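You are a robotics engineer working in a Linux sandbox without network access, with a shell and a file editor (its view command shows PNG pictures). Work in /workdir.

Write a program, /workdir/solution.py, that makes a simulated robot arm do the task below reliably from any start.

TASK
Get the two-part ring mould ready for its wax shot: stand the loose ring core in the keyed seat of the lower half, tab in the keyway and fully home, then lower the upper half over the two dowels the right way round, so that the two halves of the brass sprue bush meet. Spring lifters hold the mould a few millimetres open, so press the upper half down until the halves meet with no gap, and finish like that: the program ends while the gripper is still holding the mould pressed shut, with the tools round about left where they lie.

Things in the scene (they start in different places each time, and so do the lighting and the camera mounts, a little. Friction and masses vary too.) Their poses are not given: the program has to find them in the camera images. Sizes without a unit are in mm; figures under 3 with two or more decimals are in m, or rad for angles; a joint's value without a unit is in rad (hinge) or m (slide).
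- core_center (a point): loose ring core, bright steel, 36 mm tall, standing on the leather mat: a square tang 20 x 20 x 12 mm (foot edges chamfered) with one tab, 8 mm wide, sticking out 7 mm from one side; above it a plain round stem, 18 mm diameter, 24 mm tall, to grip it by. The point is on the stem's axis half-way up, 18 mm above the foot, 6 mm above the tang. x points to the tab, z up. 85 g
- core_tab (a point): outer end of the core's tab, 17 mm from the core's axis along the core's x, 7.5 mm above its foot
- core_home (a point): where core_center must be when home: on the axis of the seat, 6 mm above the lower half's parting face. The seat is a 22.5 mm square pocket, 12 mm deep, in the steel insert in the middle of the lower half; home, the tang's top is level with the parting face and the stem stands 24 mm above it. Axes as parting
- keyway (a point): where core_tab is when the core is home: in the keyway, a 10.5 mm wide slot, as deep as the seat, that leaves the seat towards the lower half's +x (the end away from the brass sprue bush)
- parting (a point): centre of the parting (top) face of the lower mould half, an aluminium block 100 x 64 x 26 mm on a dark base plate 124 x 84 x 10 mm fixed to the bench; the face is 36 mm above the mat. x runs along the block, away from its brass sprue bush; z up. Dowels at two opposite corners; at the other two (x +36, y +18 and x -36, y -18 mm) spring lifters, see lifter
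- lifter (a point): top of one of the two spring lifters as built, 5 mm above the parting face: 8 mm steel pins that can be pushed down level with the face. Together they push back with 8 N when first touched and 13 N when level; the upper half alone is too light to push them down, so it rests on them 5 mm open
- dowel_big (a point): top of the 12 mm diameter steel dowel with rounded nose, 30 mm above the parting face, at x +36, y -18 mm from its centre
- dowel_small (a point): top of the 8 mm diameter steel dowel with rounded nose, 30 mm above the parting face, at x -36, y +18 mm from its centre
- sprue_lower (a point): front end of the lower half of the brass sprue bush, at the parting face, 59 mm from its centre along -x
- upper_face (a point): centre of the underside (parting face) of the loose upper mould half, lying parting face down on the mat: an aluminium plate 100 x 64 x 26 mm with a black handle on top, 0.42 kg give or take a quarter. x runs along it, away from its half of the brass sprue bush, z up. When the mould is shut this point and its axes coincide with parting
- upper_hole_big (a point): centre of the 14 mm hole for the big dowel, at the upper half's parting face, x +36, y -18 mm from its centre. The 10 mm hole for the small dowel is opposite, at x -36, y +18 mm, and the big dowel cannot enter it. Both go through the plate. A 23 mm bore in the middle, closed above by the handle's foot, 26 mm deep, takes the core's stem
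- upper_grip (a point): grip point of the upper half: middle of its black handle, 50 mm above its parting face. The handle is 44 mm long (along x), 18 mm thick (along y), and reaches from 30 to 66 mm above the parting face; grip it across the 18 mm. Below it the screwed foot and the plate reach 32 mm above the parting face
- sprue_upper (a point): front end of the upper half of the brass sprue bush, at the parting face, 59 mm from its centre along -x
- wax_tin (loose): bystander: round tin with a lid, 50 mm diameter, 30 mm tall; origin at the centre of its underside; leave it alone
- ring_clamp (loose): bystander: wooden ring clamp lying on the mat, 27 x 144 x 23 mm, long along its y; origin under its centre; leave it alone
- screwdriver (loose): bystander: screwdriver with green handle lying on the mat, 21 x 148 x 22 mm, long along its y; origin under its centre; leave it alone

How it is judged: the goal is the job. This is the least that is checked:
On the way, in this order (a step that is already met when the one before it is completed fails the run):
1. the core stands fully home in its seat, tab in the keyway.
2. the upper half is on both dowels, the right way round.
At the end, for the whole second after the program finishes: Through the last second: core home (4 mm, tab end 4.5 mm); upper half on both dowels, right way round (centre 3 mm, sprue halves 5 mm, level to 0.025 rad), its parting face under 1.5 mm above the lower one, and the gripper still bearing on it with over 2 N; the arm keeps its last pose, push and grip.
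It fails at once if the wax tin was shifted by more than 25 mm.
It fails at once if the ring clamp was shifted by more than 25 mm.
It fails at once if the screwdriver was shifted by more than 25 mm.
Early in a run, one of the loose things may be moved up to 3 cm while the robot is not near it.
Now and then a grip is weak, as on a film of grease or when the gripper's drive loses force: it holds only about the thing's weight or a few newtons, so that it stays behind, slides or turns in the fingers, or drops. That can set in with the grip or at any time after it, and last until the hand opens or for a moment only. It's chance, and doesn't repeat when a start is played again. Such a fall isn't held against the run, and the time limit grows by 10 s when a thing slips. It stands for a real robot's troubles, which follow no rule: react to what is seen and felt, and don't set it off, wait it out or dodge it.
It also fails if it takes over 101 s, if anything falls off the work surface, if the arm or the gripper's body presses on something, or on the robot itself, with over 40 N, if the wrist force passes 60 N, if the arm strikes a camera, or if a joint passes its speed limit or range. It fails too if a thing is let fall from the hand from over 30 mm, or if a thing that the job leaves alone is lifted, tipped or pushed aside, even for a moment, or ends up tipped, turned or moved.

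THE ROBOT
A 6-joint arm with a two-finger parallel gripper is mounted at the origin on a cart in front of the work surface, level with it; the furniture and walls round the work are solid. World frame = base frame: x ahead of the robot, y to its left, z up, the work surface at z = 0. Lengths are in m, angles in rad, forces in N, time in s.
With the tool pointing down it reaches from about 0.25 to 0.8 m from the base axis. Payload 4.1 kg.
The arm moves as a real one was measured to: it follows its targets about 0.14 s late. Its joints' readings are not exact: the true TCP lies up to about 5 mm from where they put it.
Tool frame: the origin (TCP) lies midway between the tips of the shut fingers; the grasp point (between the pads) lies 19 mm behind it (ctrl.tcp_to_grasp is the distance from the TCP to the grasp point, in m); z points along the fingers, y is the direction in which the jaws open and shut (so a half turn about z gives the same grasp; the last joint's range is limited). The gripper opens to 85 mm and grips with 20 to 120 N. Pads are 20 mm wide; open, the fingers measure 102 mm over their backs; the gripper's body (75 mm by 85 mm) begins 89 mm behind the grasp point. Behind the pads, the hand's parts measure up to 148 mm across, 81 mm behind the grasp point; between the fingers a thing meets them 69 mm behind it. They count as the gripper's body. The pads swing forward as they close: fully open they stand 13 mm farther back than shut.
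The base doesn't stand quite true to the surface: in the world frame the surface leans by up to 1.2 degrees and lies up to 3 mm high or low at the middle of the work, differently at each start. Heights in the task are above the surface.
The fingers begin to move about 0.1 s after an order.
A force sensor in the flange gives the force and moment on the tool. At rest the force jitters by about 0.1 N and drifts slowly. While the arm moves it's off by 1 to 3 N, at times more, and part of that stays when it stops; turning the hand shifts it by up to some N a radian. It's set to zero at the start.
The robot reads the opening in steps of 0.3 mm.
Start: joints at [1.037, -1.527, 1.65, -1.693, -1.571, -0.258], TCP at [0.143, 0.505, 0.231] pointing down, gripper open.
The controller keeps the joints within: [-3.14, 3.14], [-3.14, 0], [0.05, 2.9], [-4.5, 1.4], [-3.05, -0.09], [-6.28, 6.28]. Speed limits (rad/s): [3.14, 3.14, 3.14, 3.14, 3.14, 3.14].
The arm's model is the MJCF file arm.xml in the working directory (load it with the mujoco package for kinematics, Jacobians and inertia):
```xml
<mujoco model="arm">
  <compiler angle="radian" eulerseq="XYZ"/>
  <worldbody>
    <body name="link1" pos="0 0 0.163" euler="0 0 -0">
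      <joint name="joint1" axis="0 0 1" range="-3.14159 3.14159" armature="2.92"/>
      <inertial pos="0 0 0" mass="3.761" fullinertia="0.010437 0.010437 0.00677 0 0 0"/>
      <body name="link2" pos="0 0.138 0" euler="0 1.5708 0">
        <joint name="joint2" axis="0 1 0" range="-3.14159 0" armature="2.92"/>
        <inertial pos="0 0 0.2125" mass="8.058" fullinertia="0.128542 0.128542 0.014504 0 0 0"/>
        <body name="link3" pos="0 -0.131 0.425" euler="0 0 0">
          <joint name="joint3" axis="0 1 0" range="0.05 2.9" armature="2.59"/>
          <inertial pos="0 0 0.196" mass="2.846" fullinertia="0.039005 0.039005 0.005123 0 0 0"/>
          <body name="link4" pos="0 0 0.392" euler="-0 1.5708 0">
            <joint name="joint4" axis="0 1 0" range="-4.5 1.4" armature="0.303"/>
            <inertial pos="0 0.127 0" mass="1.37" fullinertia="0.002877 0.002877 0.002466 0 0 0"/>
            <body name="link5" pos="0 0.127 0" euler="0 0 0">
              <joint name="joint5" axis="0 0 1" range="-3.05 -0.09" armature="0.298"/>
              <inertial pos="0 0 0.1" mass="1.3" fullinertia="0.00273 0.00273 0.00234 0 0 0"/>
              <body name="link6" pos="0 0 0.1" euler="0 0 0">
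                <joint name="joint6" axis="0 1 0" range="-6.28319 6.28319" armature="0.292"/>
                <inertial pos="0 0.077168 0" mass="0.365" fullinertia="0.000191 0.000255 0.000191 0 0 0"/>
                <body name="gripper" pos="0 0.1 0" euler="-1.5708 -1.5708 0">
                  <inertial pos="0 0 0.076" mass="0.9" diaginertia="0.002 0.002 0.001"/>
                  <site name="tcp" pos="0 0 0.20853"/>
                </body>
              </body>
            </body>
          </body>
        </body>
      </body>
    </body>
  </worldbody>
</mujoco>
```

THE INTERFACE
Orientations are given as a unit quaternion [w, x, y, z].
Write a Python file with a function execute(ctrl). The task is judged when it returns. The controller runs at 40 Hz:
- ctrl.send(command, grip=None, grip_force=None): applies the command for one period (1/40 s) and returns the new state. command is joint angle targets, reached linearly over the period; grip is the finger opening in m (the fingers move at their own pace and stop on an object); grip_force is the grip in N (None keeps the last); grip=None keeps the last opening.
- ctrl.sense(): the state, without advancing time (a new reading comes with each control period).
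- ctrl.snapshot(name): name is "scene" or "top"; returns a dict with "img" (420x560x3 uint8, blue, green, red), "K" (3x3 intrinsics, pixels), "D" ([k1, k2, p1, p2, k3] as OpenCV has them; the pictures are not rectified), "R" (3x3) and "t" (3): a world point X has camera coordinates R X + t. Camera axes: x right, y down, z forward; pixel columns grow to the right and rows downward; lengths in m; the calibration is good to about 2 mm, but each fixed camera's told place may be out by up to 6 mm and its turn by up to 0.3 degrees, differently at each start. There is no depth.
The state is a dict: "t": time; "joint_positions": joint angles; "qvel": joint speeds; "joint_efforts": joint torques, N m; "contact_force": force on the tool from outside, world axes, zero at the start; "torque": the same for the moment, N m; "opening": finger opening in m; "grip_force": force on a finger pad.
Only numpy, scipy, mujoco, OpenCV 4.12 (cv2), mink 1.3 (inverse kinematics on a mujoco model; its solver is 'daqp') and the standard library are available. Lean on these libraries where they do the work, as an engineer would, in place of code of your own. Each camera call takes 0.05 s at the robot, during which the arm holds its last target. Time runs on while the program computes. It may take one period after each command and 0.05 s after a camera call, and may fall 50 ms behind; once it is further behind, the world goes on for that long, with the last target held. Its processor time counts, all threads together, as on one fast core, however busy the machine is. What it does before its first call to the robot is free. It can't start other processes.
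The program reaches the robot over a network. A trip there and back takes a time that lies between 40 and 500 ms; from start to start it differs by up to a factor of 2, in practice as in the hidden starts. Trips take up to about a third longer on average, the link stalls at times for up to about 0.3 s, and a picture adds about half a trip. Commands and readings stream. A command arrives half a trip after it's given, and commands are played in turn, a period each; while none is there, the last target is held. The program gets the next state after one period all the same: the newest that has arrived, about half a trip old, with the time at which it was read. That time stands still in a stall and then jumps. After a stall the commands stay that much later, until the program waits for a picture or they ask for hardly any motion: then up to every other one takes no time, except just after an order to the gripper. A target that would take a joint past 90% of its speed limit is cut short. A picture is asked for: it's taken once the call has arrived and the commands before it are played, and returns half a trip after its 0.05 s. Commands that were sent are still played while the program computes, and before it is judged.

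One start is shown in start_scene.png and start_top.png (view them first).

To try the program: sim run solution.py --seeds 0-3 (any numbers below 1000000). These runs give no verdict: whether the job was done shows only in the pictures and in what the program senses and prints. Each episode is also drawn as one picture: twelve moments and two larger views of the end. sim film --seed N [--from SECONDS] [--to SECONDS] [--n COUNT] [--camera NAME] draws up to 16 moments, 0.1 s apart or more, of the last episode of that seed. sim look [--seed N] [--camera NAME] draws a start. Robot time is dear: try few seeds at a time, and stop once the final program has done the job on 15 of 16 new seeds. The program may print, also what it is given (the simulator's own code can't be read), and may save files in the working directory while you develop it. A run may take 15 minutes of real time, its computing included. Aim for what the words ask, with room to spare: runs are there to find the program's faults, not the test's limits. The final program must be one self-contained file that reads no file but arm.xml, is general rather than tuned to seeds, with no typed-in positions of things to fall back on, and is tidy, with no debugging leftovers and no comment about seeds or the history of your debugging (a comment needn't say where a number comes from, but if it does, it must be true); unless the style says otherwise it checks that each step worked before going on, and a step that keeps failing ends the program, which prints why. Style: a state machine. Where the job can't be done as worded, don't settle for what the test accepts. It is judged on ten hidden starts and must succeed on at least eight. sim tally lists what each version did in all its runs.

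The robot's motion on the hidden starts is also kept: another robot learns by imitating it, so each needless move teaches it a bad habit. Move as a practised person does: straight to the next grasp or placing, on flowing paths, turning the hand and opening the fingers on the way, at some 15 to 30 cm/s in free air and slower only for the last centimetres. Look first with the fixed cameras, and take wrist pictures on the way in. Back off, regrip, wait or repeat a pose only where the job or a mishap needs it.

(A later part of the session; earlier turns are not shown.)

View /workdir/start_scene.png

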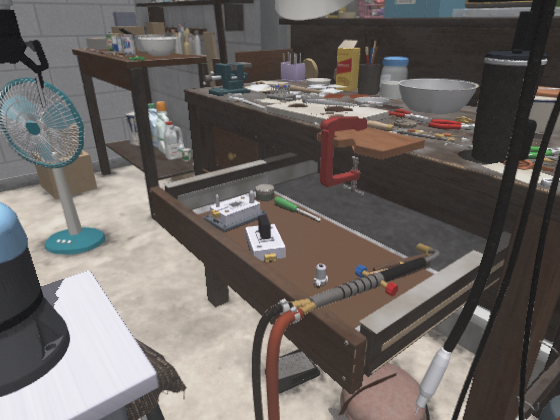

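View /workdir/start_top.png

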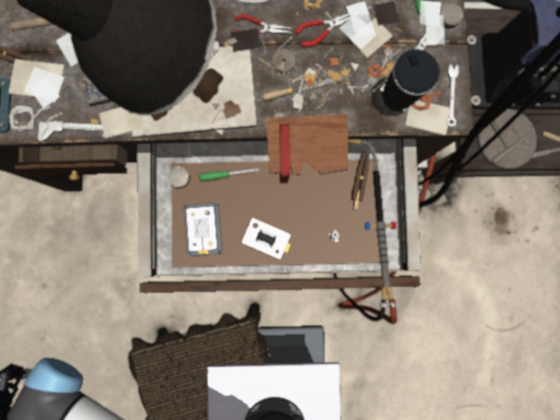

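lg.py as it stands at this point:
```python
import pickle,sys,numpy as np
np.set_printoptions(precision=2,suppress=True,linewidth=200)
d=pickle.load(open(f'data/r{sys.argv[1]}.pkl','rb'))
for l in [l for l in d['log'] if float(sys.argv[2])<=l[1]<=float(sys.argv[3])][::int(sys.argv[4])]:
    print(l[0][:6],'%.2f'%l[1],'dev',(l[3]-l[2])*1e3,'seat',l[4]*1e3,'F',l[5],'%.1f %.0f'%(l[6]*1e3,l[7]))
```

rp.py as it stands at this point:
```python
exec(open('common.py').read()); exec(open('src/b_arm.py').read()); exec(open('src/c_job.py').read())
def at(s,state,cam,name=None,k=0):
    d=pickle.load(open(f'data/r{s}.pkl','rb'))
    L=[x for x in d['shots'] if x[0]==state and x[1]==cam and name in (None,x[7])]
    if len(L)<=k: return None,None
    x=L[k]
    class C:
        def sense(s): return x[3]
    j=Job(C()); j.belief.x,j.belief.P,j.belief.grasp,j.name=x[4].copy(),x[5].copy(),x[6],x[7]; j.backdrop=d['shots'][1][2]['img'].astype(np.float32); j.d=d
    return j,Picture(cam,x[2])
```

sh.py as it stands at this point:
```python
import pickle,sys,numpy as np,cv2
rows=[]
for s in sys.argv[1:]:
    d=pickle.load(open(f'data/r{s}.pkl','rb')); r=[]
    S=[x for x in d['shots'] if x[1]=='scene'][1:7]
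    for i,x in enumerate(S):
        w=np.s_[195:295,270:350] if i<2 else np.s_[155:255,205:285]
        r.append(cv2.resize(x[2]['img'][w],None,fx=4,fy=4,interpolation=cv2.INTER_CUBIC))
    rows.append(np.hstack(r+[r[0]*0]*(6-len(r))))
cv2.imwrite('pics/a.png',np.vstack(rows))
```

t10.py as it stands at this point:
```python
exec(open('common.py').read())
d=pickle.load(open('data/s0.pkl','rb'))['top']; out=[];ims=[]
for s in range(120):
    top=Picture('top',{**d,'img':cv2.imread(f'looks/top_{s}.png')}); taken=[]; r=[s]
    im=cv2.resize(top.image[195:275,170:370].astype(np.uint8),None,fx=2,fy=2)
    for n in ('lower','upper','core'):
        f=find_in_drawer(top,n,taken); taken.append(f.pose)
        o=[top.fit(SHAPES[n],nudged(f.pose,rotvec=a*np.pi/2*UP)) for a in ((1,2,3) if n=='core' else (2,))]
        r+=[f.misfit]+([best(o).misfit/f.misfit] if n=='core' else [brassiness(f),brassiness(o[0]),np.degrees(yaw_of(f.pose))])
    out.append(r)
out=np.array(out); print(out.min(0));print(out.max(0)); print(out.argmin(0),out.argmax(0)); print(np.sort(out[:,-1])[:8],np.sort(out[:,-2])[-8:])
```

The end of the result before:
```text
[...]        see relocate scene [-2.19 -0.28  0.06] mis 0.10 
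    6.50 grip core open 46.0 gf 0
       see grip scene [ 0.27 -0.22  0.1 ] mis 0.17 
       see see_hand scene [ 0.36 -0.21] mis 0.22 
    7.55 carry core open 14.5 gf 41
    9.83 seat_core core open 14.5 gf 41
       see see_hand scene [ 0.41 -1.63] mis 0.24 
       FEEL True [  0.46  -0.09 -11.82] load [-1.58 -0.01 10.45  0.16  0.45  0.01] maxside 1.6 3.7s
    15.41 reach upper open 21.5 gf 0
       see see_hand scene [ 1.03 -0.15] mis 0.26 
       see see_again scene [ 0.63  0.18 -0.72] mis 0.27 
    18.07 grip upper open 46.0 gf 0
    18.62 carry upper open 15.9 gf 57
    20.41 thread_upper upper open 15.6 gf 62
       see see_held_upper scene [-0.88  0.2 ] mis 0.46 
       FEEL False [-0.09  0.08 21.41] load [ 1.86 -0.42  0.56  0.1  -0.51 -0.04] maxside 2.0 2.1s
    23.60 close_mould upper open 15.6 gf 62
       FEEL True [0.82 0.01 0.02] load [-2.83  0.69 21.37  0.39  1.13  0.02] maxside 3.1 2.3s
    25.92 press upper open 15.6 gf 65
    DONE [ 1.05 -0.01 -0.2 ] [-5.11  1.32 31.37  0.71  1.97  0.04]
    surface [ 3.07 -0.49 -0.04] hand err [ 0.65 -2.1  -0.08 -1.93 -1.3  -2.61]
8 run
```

```bash
cd /workdir; python lg.py 0 17.4 18.5 2; echo; python lg.py 10 19.2 20.3 2; python - <<'E'
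import pickle,numpy as np
np.set_printoptions(precision=2,suppress=True,linewidth=200)
for s in (0,10,11,12,13,14,15,16):
    L=pickle.load(open(f'data/r{s}.pkl','rb'))['log']; o={}
    for l in L: o[l[0]]=max(o.get(l[0],0),round(np.linalg.norm(l[5][:3])))
    print(s,o,'q6',np.array([min(l[8][5] for l in L),max(l[8][5] for l in L)]))
E
cat > t6.py <<'E'
exec(open('rp.py').read())
from multiprocessing import Pool
base=dict(Belief.SPREAD)
def as_seen(self,picture,frame):
    shift, rotvec = self.x[self.at[picture.camera]].reshape(2, 3)
    f=pose(picture.eye + shift, turn(rotvec)) @ pose(-picture.eye) @ frame
    v=picture.R@(f[:3,3]-picture.eye); v[:2]*=1+self.x[self.at['zoom']][int(picture.camera=='scene')]; f[:3,3]=picture.eye+picture.R.T@v; return f
Belief.as_seen=as_seen
def replay(a):
    global CAP_HEIGHT
    s,cfg=a; CAP_HEIGHT=cfg.get('H',.343)
    Belief.SPREAD={**base,'zoom':[0,0],**{k:v for k,v in cfg.items() if isinstance(v,list)}}
    d=pickle.load(open(f'data/r{s}.pkl','rb')); shots=list(d['shots'])
    class C:
        def sense(s): return shots[0][3]
    j=Job(C()); B=j.belief; arm=j.arm; res=[]
    def picture(c,settle=0):
        x=shots.pop(0); assert x[1]==c; arm.state=x[3]; return Picture(c,x[2])
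    arm.picture=picture; arm.glide=lambda *a,**k:True; j.grip_weak=lambda:False
    def step(*a,**k): arm.state=shots[0][3]
    see=B.see
    def see2(p,f,th,*a,**k): res.append((f.axes@difference(f.pose,B.as_seen(p,th())))[:2]*1e3); return see(p,f,th,*a,**k)
    B.see=see2
    arm.step=step; j.survey(); j.reach(); j.grip(); j.see_hand(picture('scene'),B.in_hand()); r=np.r_[res[-3],res[-1]]
    x,P=B.x.copy(),B.P.copy(); j.see_wrist(picture('top')); r=np.r_[r,res[-1]]
    if not cfg.get('cap2'): B.x,B.P=x,P
    l=[l for l in d['log'] if l[0]=='seat_core' and l[4][2]<-.010 and l[5][2]>5][0]; arm.state={'joint_positions':l[8]}
    return np.r_[j.seating()*1e3+[0,0,12],r,B.x[B.at['zoom']]*100]
S=(0,10,11,12,13,14,15,16)
with Pool(4) as p:
  for cfg in ({},dict(cap2=1),dict(H=.355),dict(H=.33),dict(zoom=[.006,.006]),dict(zoom=[.006,.006],cap2=1),dict(joints=[.004]*6),dict(top=[.003]*3+[.006]*3),dict(scene=[.003]*3+[.006]*3)):
    E=np.array(p.map(replay,[(s,cfg) for s in S])); print(cfg,'\n z',E[:,2],'y',E[:,1],'x',E[:,0],'\n mean',E.mean(0)[2:],'sd',E.std(0)[2:])
E
export OMP_NUM_THREADS=1 OPENBLAS_NUM_THREADS=1; python t6.py; python -c "
import cv2,numpy as np
cv2.imwrite('pics/a.png',np.vstack([np.hstack([cv2.resize(cv2.imread(f'looks/top_{s}.png')[150:290,150:410],None,fx=3,fy=3) for s in r]) for r in ((25,106),(28,52))]))"
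```

View /workdir/pics/a.png

```text
grip 17.42 dev [-0.06 -0.01  0.26] seat [  51.34 -127.6   -22.69] F [ 0.18 -0.63 -0.32  0.   -0.    0.01] 38.8 0
grip 17.47 dev [-0.04  0.    0.12] seat [  51.36 -127.58  -22.83] F [ 0.09 -1.01 -0.22 -0.01 -0.    0.01] 31.5 0
grip 17.52 dev [-0.01  0.12  0.13] seat [  51.35 -127.45  -22.81] F [-1.14 -0.34  3.22  0.29  0.4   0.01] 23.9 5
grip 17.57 dev [ 0.74 -0.23  0.67] seat [  52.21 -127.54  -22.27] F [-0.78 -0.76  8.67  0.11  0.29  0.  ] 16.6 35
carry 17.62 dev [ 0.71 -0.25  0.66] seat [  52.34 -127.87  -35.98] F [-0.02 -1.6  10.52 -0.23  0.07 -0.  ] 15.6 66
carry 17.67 dev [ 0.73 -0.24  0.08] seat [  52.36 -127.85  -35.95] F [-0.52 -1.33 10.02 -0.09  0.28  0.  ] 15.6 66
carry 17.72 dev [ 0.74 -0.22 -1.74] seat [  52.36 -127.85  -35.99] F [ 0.07 -1.27  9.13 -0.12  0.05  0.02] 15.6 64
carry 17.77 dev [ 0.72 -0.17 -5.42] seat [  52.33 -127.85  -36.01] F [ 0.28 -0.86  7.42 -0.07 -0.08  0.03] 17.0 35
carry 17.81 dev [  0.7   -0.05 -11.38] seat [  52.28 -127.82  -36.07] F [ 0.5  -0.72  6.56 -0.02 -0.15  0.01] 17.0 28
carry 17.87 dev [  0.62   0.05 -19.21] seat [  52.16 -127.84  -36.  ] F [ 1.07 -0.71  5.19 -0.06 -0.28  0.01] 17.0 26
carry 17.91 dev [  0.3    0.25 -28.24] seat [  51.76 -127.87  -35.82] F [ 0.96 -0.21  0.45 -0.04 -0.25  0.  ] 17.0 24
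carry 17.97 dev [ -0.09   0.42 -36.79] seat [  51.3  -127.94  -34.5 ] F [ 0.65  0.06 -2.63 -0.01 -0.12 -0.  ] 17.0 23
carry 18.02 dev [ -0.16   0.49 -43.88] seat [  51.19 -127.96  -31.63] F [ 0.44  0.02 -2.85 -0.02 -0.09 -0.  ] 17.0 21
carry 18.07 dev [ -0.13   0.08 -48.74] seat [  51.18 -128.    -26.93] F [ 0.34  0.2  -2.95 -0.03 -0.1  -0.  ] 17.0 19
carry 18.12 dev [  0.04  -1.26 -50.76] seat [  51.25 -127.93  -20.43] F [ 0.3  -0.04 -2.99 -0.04 -0.1  -0.  ] 16.6 24
carry 18.17 dev [  0.22  -4.31 -49.7 ] seat [  51.28 -127.92  -12.58] F [-0.12 -0.38 -3.41 -0.01 -0.05 -0.  ] 15.9 27
carry 18.22 dev [  0.54  -9.44 -45.44] seat [  51.35 -127.88   -3.7 ] F [-1.03 -0.94 -3.45  0.06  0.06  0.  ] 15.6 26
carry 18.26 dev [  0.97 -16.47 -40.23] seat [  51.42 -127.78    4.06] F [-1.41 -1.1  -2.42  0.06  0.1   0.01] 9.7 0
carry 18.32 dev [  1.56 -23.82 -30.26] seat [  51.52 -127.27   15.06] F [-0.46 -0.68 -0.99 -0.01  0.02  0.  ] 0.3 0
carry 18.37 dev [  1.82 -27.96 -21.9 ] seat [  51.16 -126.13   23.7 ] F [ 0.12 -0.9   0.27 -0.05 -0.01  0.  ] 0.0 0
carry 18.41 dev [  1.86 -28.41 -15.71] seat [  50.48 -124.32   29.92] F [ 0.03 -1.1   0.93 -0.09 -0.01  0.01] 0.0 0
stand_ 18.45 dev [  1.72 -25.43 -10.59] seat [  49.36 -121.48   35.01] F [-0.04 -1.09  0.88 -0.1  -0.02  0.  ] 0.0 0

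grip 19.21 dev [-0.01  0.    0.13] seat [   7.04 -154.17  -23.14] F [-0.1   0.45 -0.79  0.12 -0.03 -0.01] 36.3 0
grip 19.23 dev [-0.03  0.    0.07] seat [   7.02 -154.17  -23.2 ] F [-1.27  0.73  0.06  0.2   0.37 -0.01] 32.5 3
grip 19.32 dev [ 1.06 -0.26  0.92] seat [   8.2  -154.15  -22.35] F [-2.19  0.92 10.26  0.36  1.07 -0.02] 20.4 18
grip 19.35 dev [ 1.49 -0.38  1.31] seat [   8.67 -154.17  -21.95] F [ 0.13  0.9  17.8   0.35  0.63 -0.02] 15.9 67
carry 19.41 dev [ 1.52 -0.39  1.08] seat [   8.88 -154.12  -35.96] F [ 2.67  0.6  16.22  0.19 -0.37 -0.02] 15.6 76
carry 19.44 dev [ 1.51 -0.39 -0.03] seat [   8.87 -154.12  -35.96] F [ 2.73  0.22 17.15  0.15 -0.49 -0.02] 15.6 69
carry 19.51 dev [ 1.49 -0.37 -2.66] seat [   8.87 -154.12  -35.95] F [ 2.52  0.2  17.75  0.17 -0.41 -0.02] 15.6 69
carry 19.56 dev [ 1.33 -0.3  -7.52] seat [   8.69 -154.13  -36.03] F [ 1.92  0.14 17.52  0.19 -0.23 -0.03] 16.6 39
carry 19.62 dev [  1.29  -0.25 -14.49] seat [   8.68 -154.13  -36.04] F [ 1.41  0.15 17.67  0.22 -0.   -0.03] 17.0 35
carry 19.66 dev [  1.25  -0.2  -23.13] seat [   8.66 -154.15  -36.04] F [ 1.64  0.14 17.76  0.23 -0.01 -0.03] 17.0 34
carry 19.71 dev [  1.2   -0.1  -32.71] seat [   8.64 -154.11  -36.  ] F [ 1.61  0.24 17.06  0.21 -0.08 -0.03] 17.0 33
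carry 19.74 dev [  1.05  -0.02 -42.61] seat [   8.51 -154.14  -35.92] F [ 2.02  0.17 13.89  0.15 -0.31 -0.03] 17.0 31
carry 19.79 dev [  0.47   0.04 -52.17] seat [   7.91 -154.14  -35.66] F [ 1.78  0.07  6.07  0.07 -0.45 -0.03] 17.0 25
carry 19.84 dev [ -0.45  -0.43 -60.24] seat [   7.07 -154.16  -34.63] F [ 0.37  0.36 -1.    0.08 -0.25 -0.03] 17.0 24
carry 19.90 dev [ -1.02  -2.17 -64.65] seat [   6.85 -154.15  -31.31] F [ 0.25  0.44 -3.22  0.12 -0.09 -0.02] 17.0 22
carry 19.97 dev [ -1.73  -5.62 -63.44] seat [   6.83 -154.15  -24.39] F [ 0.62  0.07 -3.83  0.12 -0.12 -0.01] 16.3 30
carry 20.01 dev [ -2.74 -10.86 -61.04] seat [   6.89 -154.15  -18.5 ] F [ 0.06 -0.82 -4.29  0.13 -0.12 -0.02] 15.9 33
carry 20.05 dev [ -4.04 -17.53 -55.95] seat [   6.94 -154.11  -11.73] F [ 0.03 -0.92 -4.55  0.13 -0.11 -0.02] 15.6 33
carry 20.11 dev [ -5.44 -25.17 -46.02] seat [   7.07 -154.11   -1.22] F [ 0.25  0.17 -4.88  0.12 -0.1  -0.  ] 14.5 33
carry 20.16 dev [ -6.81 -32.98 -36.66] seat [   7.27 -153.89    8.25] F [ 0.14  0.84 -3.97  0.13 -0.06 -0.  ] 3.5 0
carry 20.21 dev [ -7.76 -38.52 -27.53] seat [   7.4  -153.34   17.42] F [-0.18  0.52 -1.77  0.11 -0.03 -0.01] 0.0 0
carry 20.25 dev [ -8.11 -40.84 -20.57] seat [   7.45 -152.25   24.39] F [-0.59  0.21 -0.75  0.08 -0.01 -0.02] 0.0 0
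0 {'reach': 10, 'descend': 2, 'grip': 12, 'carry': 14, 'seat_core': 29, 'stand_clear': 4, 'find_again': 2, 'thread_upper': 9, 'close_mould': 24, 'press': 35} q6 [-2.34  0.54]
10 {'reach': 3, 'descend': 2, 'grip': 19, 'carry': 18, 'seat_core': 34, 'stand_clear': 4, 'find_again': 3, 'thread_upper': 7, 'close_mould': 25, 'press': 29} q6 [-2.29  0.3 ]
11 {'reach': 4, 'descend': 2, 'grip': 4, 'carry': 7, 'seat_core': 25, 'thread_upper': 5, 'close_mould': 22, 'press': 35} q6 [-2.33  1.24]
12 {'reach': 3, 'descend': 2, 'grip': 19, 'carry': 19, 'seat_core': 29, 'thread_upper': 6, 'close_mould': 23, 'press': 46} q6 [-4.02 -0.26]
13 {'reach': 7, 'descend': 2, 'grip': 16, 'carry': 16, 'seat_core': 35, 'thread_upper': 7, 'close_mould': 22, 'press': 36} q6 [-4.17 -0.26]
14 {'reach': 4, 'descend': 2, 'grip': 11, 'carry': 12, 'seat_core': 31, 'thread_upper': 4, 'close_mould': 22, 'press': 35} q6 [-2.34 -0.26]
15 {'reach': 4, 'descend': 1, 'grip': 18, 'carry': 20, 'seat_core': 31, 'thread_upper': 5, 'close_mould': 23, 'press': 39} q6 [-2.35  0.4 ]
16 {'reach': 6, 'descend': 1, 'grip': 13, 'carry': 14, 'seat_core': 29, 'thread_upper': 7, 'close_mould': 22, 'press': 32} q6 [-4.49 -0.26]
{} 
 z [-0.25 -0.05  0.28  0.62  0.7  -0.11 -1.16  0.24] y [-1.75 -1.05 -0.45 -0.16 -0.32 -0.15  0.17 -0.12] x [ 0.29 -0.22  0.15  0.05  0.1   0.26  0.31  0.21] 
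 mean [ 0.03 -0.25  0.44  0.38 -1.46 -2.    0.35  0.    0.  ] sd [0.55 0.69 0.52 0.31 0.49 0.65 0.73 0.   0.  ]
{'cap2': 1} 
 z [-0.52 -0.12  0.    0.58  0.63 -0.14 -1.32  0.22] y [-0.29 -0.6   0.58 -0.02  0.22  0.06  1.1   0.07] x [ 0.32 -0.12  0.2   0.    0.32  0.4   0.42  0.22] 
 mean [-0.09 -0.25  0.44  0.38 -1.46 -2.    0.35  0.    0.  ] sd [0.59 0.69 0.52 0.31 0.49 0.65 0.73 0.   0.  ]
{'H': 0.355} 
 z [-0.27  0.03  0.11  0.56  0.67 -0.12 -1.08  0.28] y [-1.49 -0.68 -0.15 -0.05 -0.02 -0.04  0.65  0.08] x [ 0.39 -0.1   0.25  0.16  0.3   0.32  0.35  0.34] 
 mean [ 0.02 -0.5   0.64  0.55 -1.36 -0.14  0.85  0.    0.  ] sd [0.51 0.69 0.56 0.3  0.54 0.85 0.79 0.   0.  ]
{'H': 0.33} 
 z [-0.27 -0.18  0.51  0.7   0.77 -0.05 -1.18  0.23] y [-2.3  -1.4  -0.36 -0.42 -0.65 -0.27 -0.11 -0.33] x [ 0.25 -0.3   0.11 -0.19 -0.13  0.11  0.28  0.02] 
 mean [ 0.07  0.01  0.14  0.19 -1.64 -4.01 -0.22  0.    0.  ] sd [0.6  0.73 0.43 0.3  0.48 1.56 0.7  0.   0.  ]
{'zoom': [0.006, 0.006]} 
 z [-0.33  0.31  0.4   0.73  0.81 -0.15 -0.85  0.26] y [-2.11 -2.15 -0.69 -0.45 -0.48  0.   -0.45 -0.03] x [ 0.31 -0.39  0.03 -0.03 -0.01  0.35  0.15  0.21] 
 mean [ 0.15 -0.14  0.43  0.34 -1.46 -2.23  0.25 -0.13  0.16] sd [0.53 0.67 0.54 0.25 0.51 0.69 0.79 0.2  0.07]
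{'zoom': [0.006, 0.006], 'cap2': 1} 
 z [-0.87  0.04 -0.08  0.66  0.67 -0.2  -1.21  0.23] y [ 0.04 -0.93  0.79 -0.15  0.25  0.25  1.14  0.16] x [ 0.41 -0.19  0.11 -0.02  0.23  0.51  0.26  0.2 ] 
 mean [-0.09 -0.14  0.43  0.34 -1.46 -2.23  0.25  0.08  0.21] sd [0.63 0.67 0.54 0.25 0.51 0.69 0.79 0.19 0.07]
{'joints': [0.004, 0.004, 0.004, 0.004, 0.004, 0.004]} 
 z [-0.37 -0.01  0.34  0.65  0.67 -0.14 -1.01  0.26] y [-1.05 -0.67 -0.12 -0.33 -0.39 -0.15  0.96 -0.1 ] x [0.87 0.24 0.81 0.02 0.25 0.45 0.88 0.39] 
 mean [ 0.05 -0.06  0.36  0.29 -1.38 -1.45  0.25  0.    0.  ] sd [0.53 0.7  0.53 0.34 0.44 0.47 0.65 0.   0.  ]
{'top': [0.003, 0.003, 0.003, 0.006, 0.006, 0.006]} 
 z [-0.54 -0.34  0.29  0.56  0.73 -0.14 -0.93  0.26] y [-1.92 -0.99 -0.16  0.01 -0.35 -0.18  0.03 -0.57] x [ 0.41 -0.15  0.23  0.13  0.05  0.34  0.12 -0.22] 
 mean [-0.01 -0.11  0.25  0.37 -1.55 -1.89  0.38  0.    0.  ] sd [0.53 0.71 0.54 0.32 0.52 0.61 0.71 0.   0.  ]
{'scene': [0.003, 0.003, 0.003, 0.006, 0.006, 0.006]} 
 z [ 0.39  0.64  0.49  0.52  1.04  0.15 -0.43  0.5 ] y [-2.05 -1.42 -0.48 -0.42  0.01 -0.21  0.13  0.08] x [ 0.06 -0.28  0.01 -0.02  0.14  0.12  0.36  0.27] 
 mean [ 0.41 -0.28  0.45  0.36 -1.29 -2.08  0.4   0.    0.  ] sd [0.4  0.65 0.51 0.27 0.56 0.7  0.69 0.   0.  ]
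```

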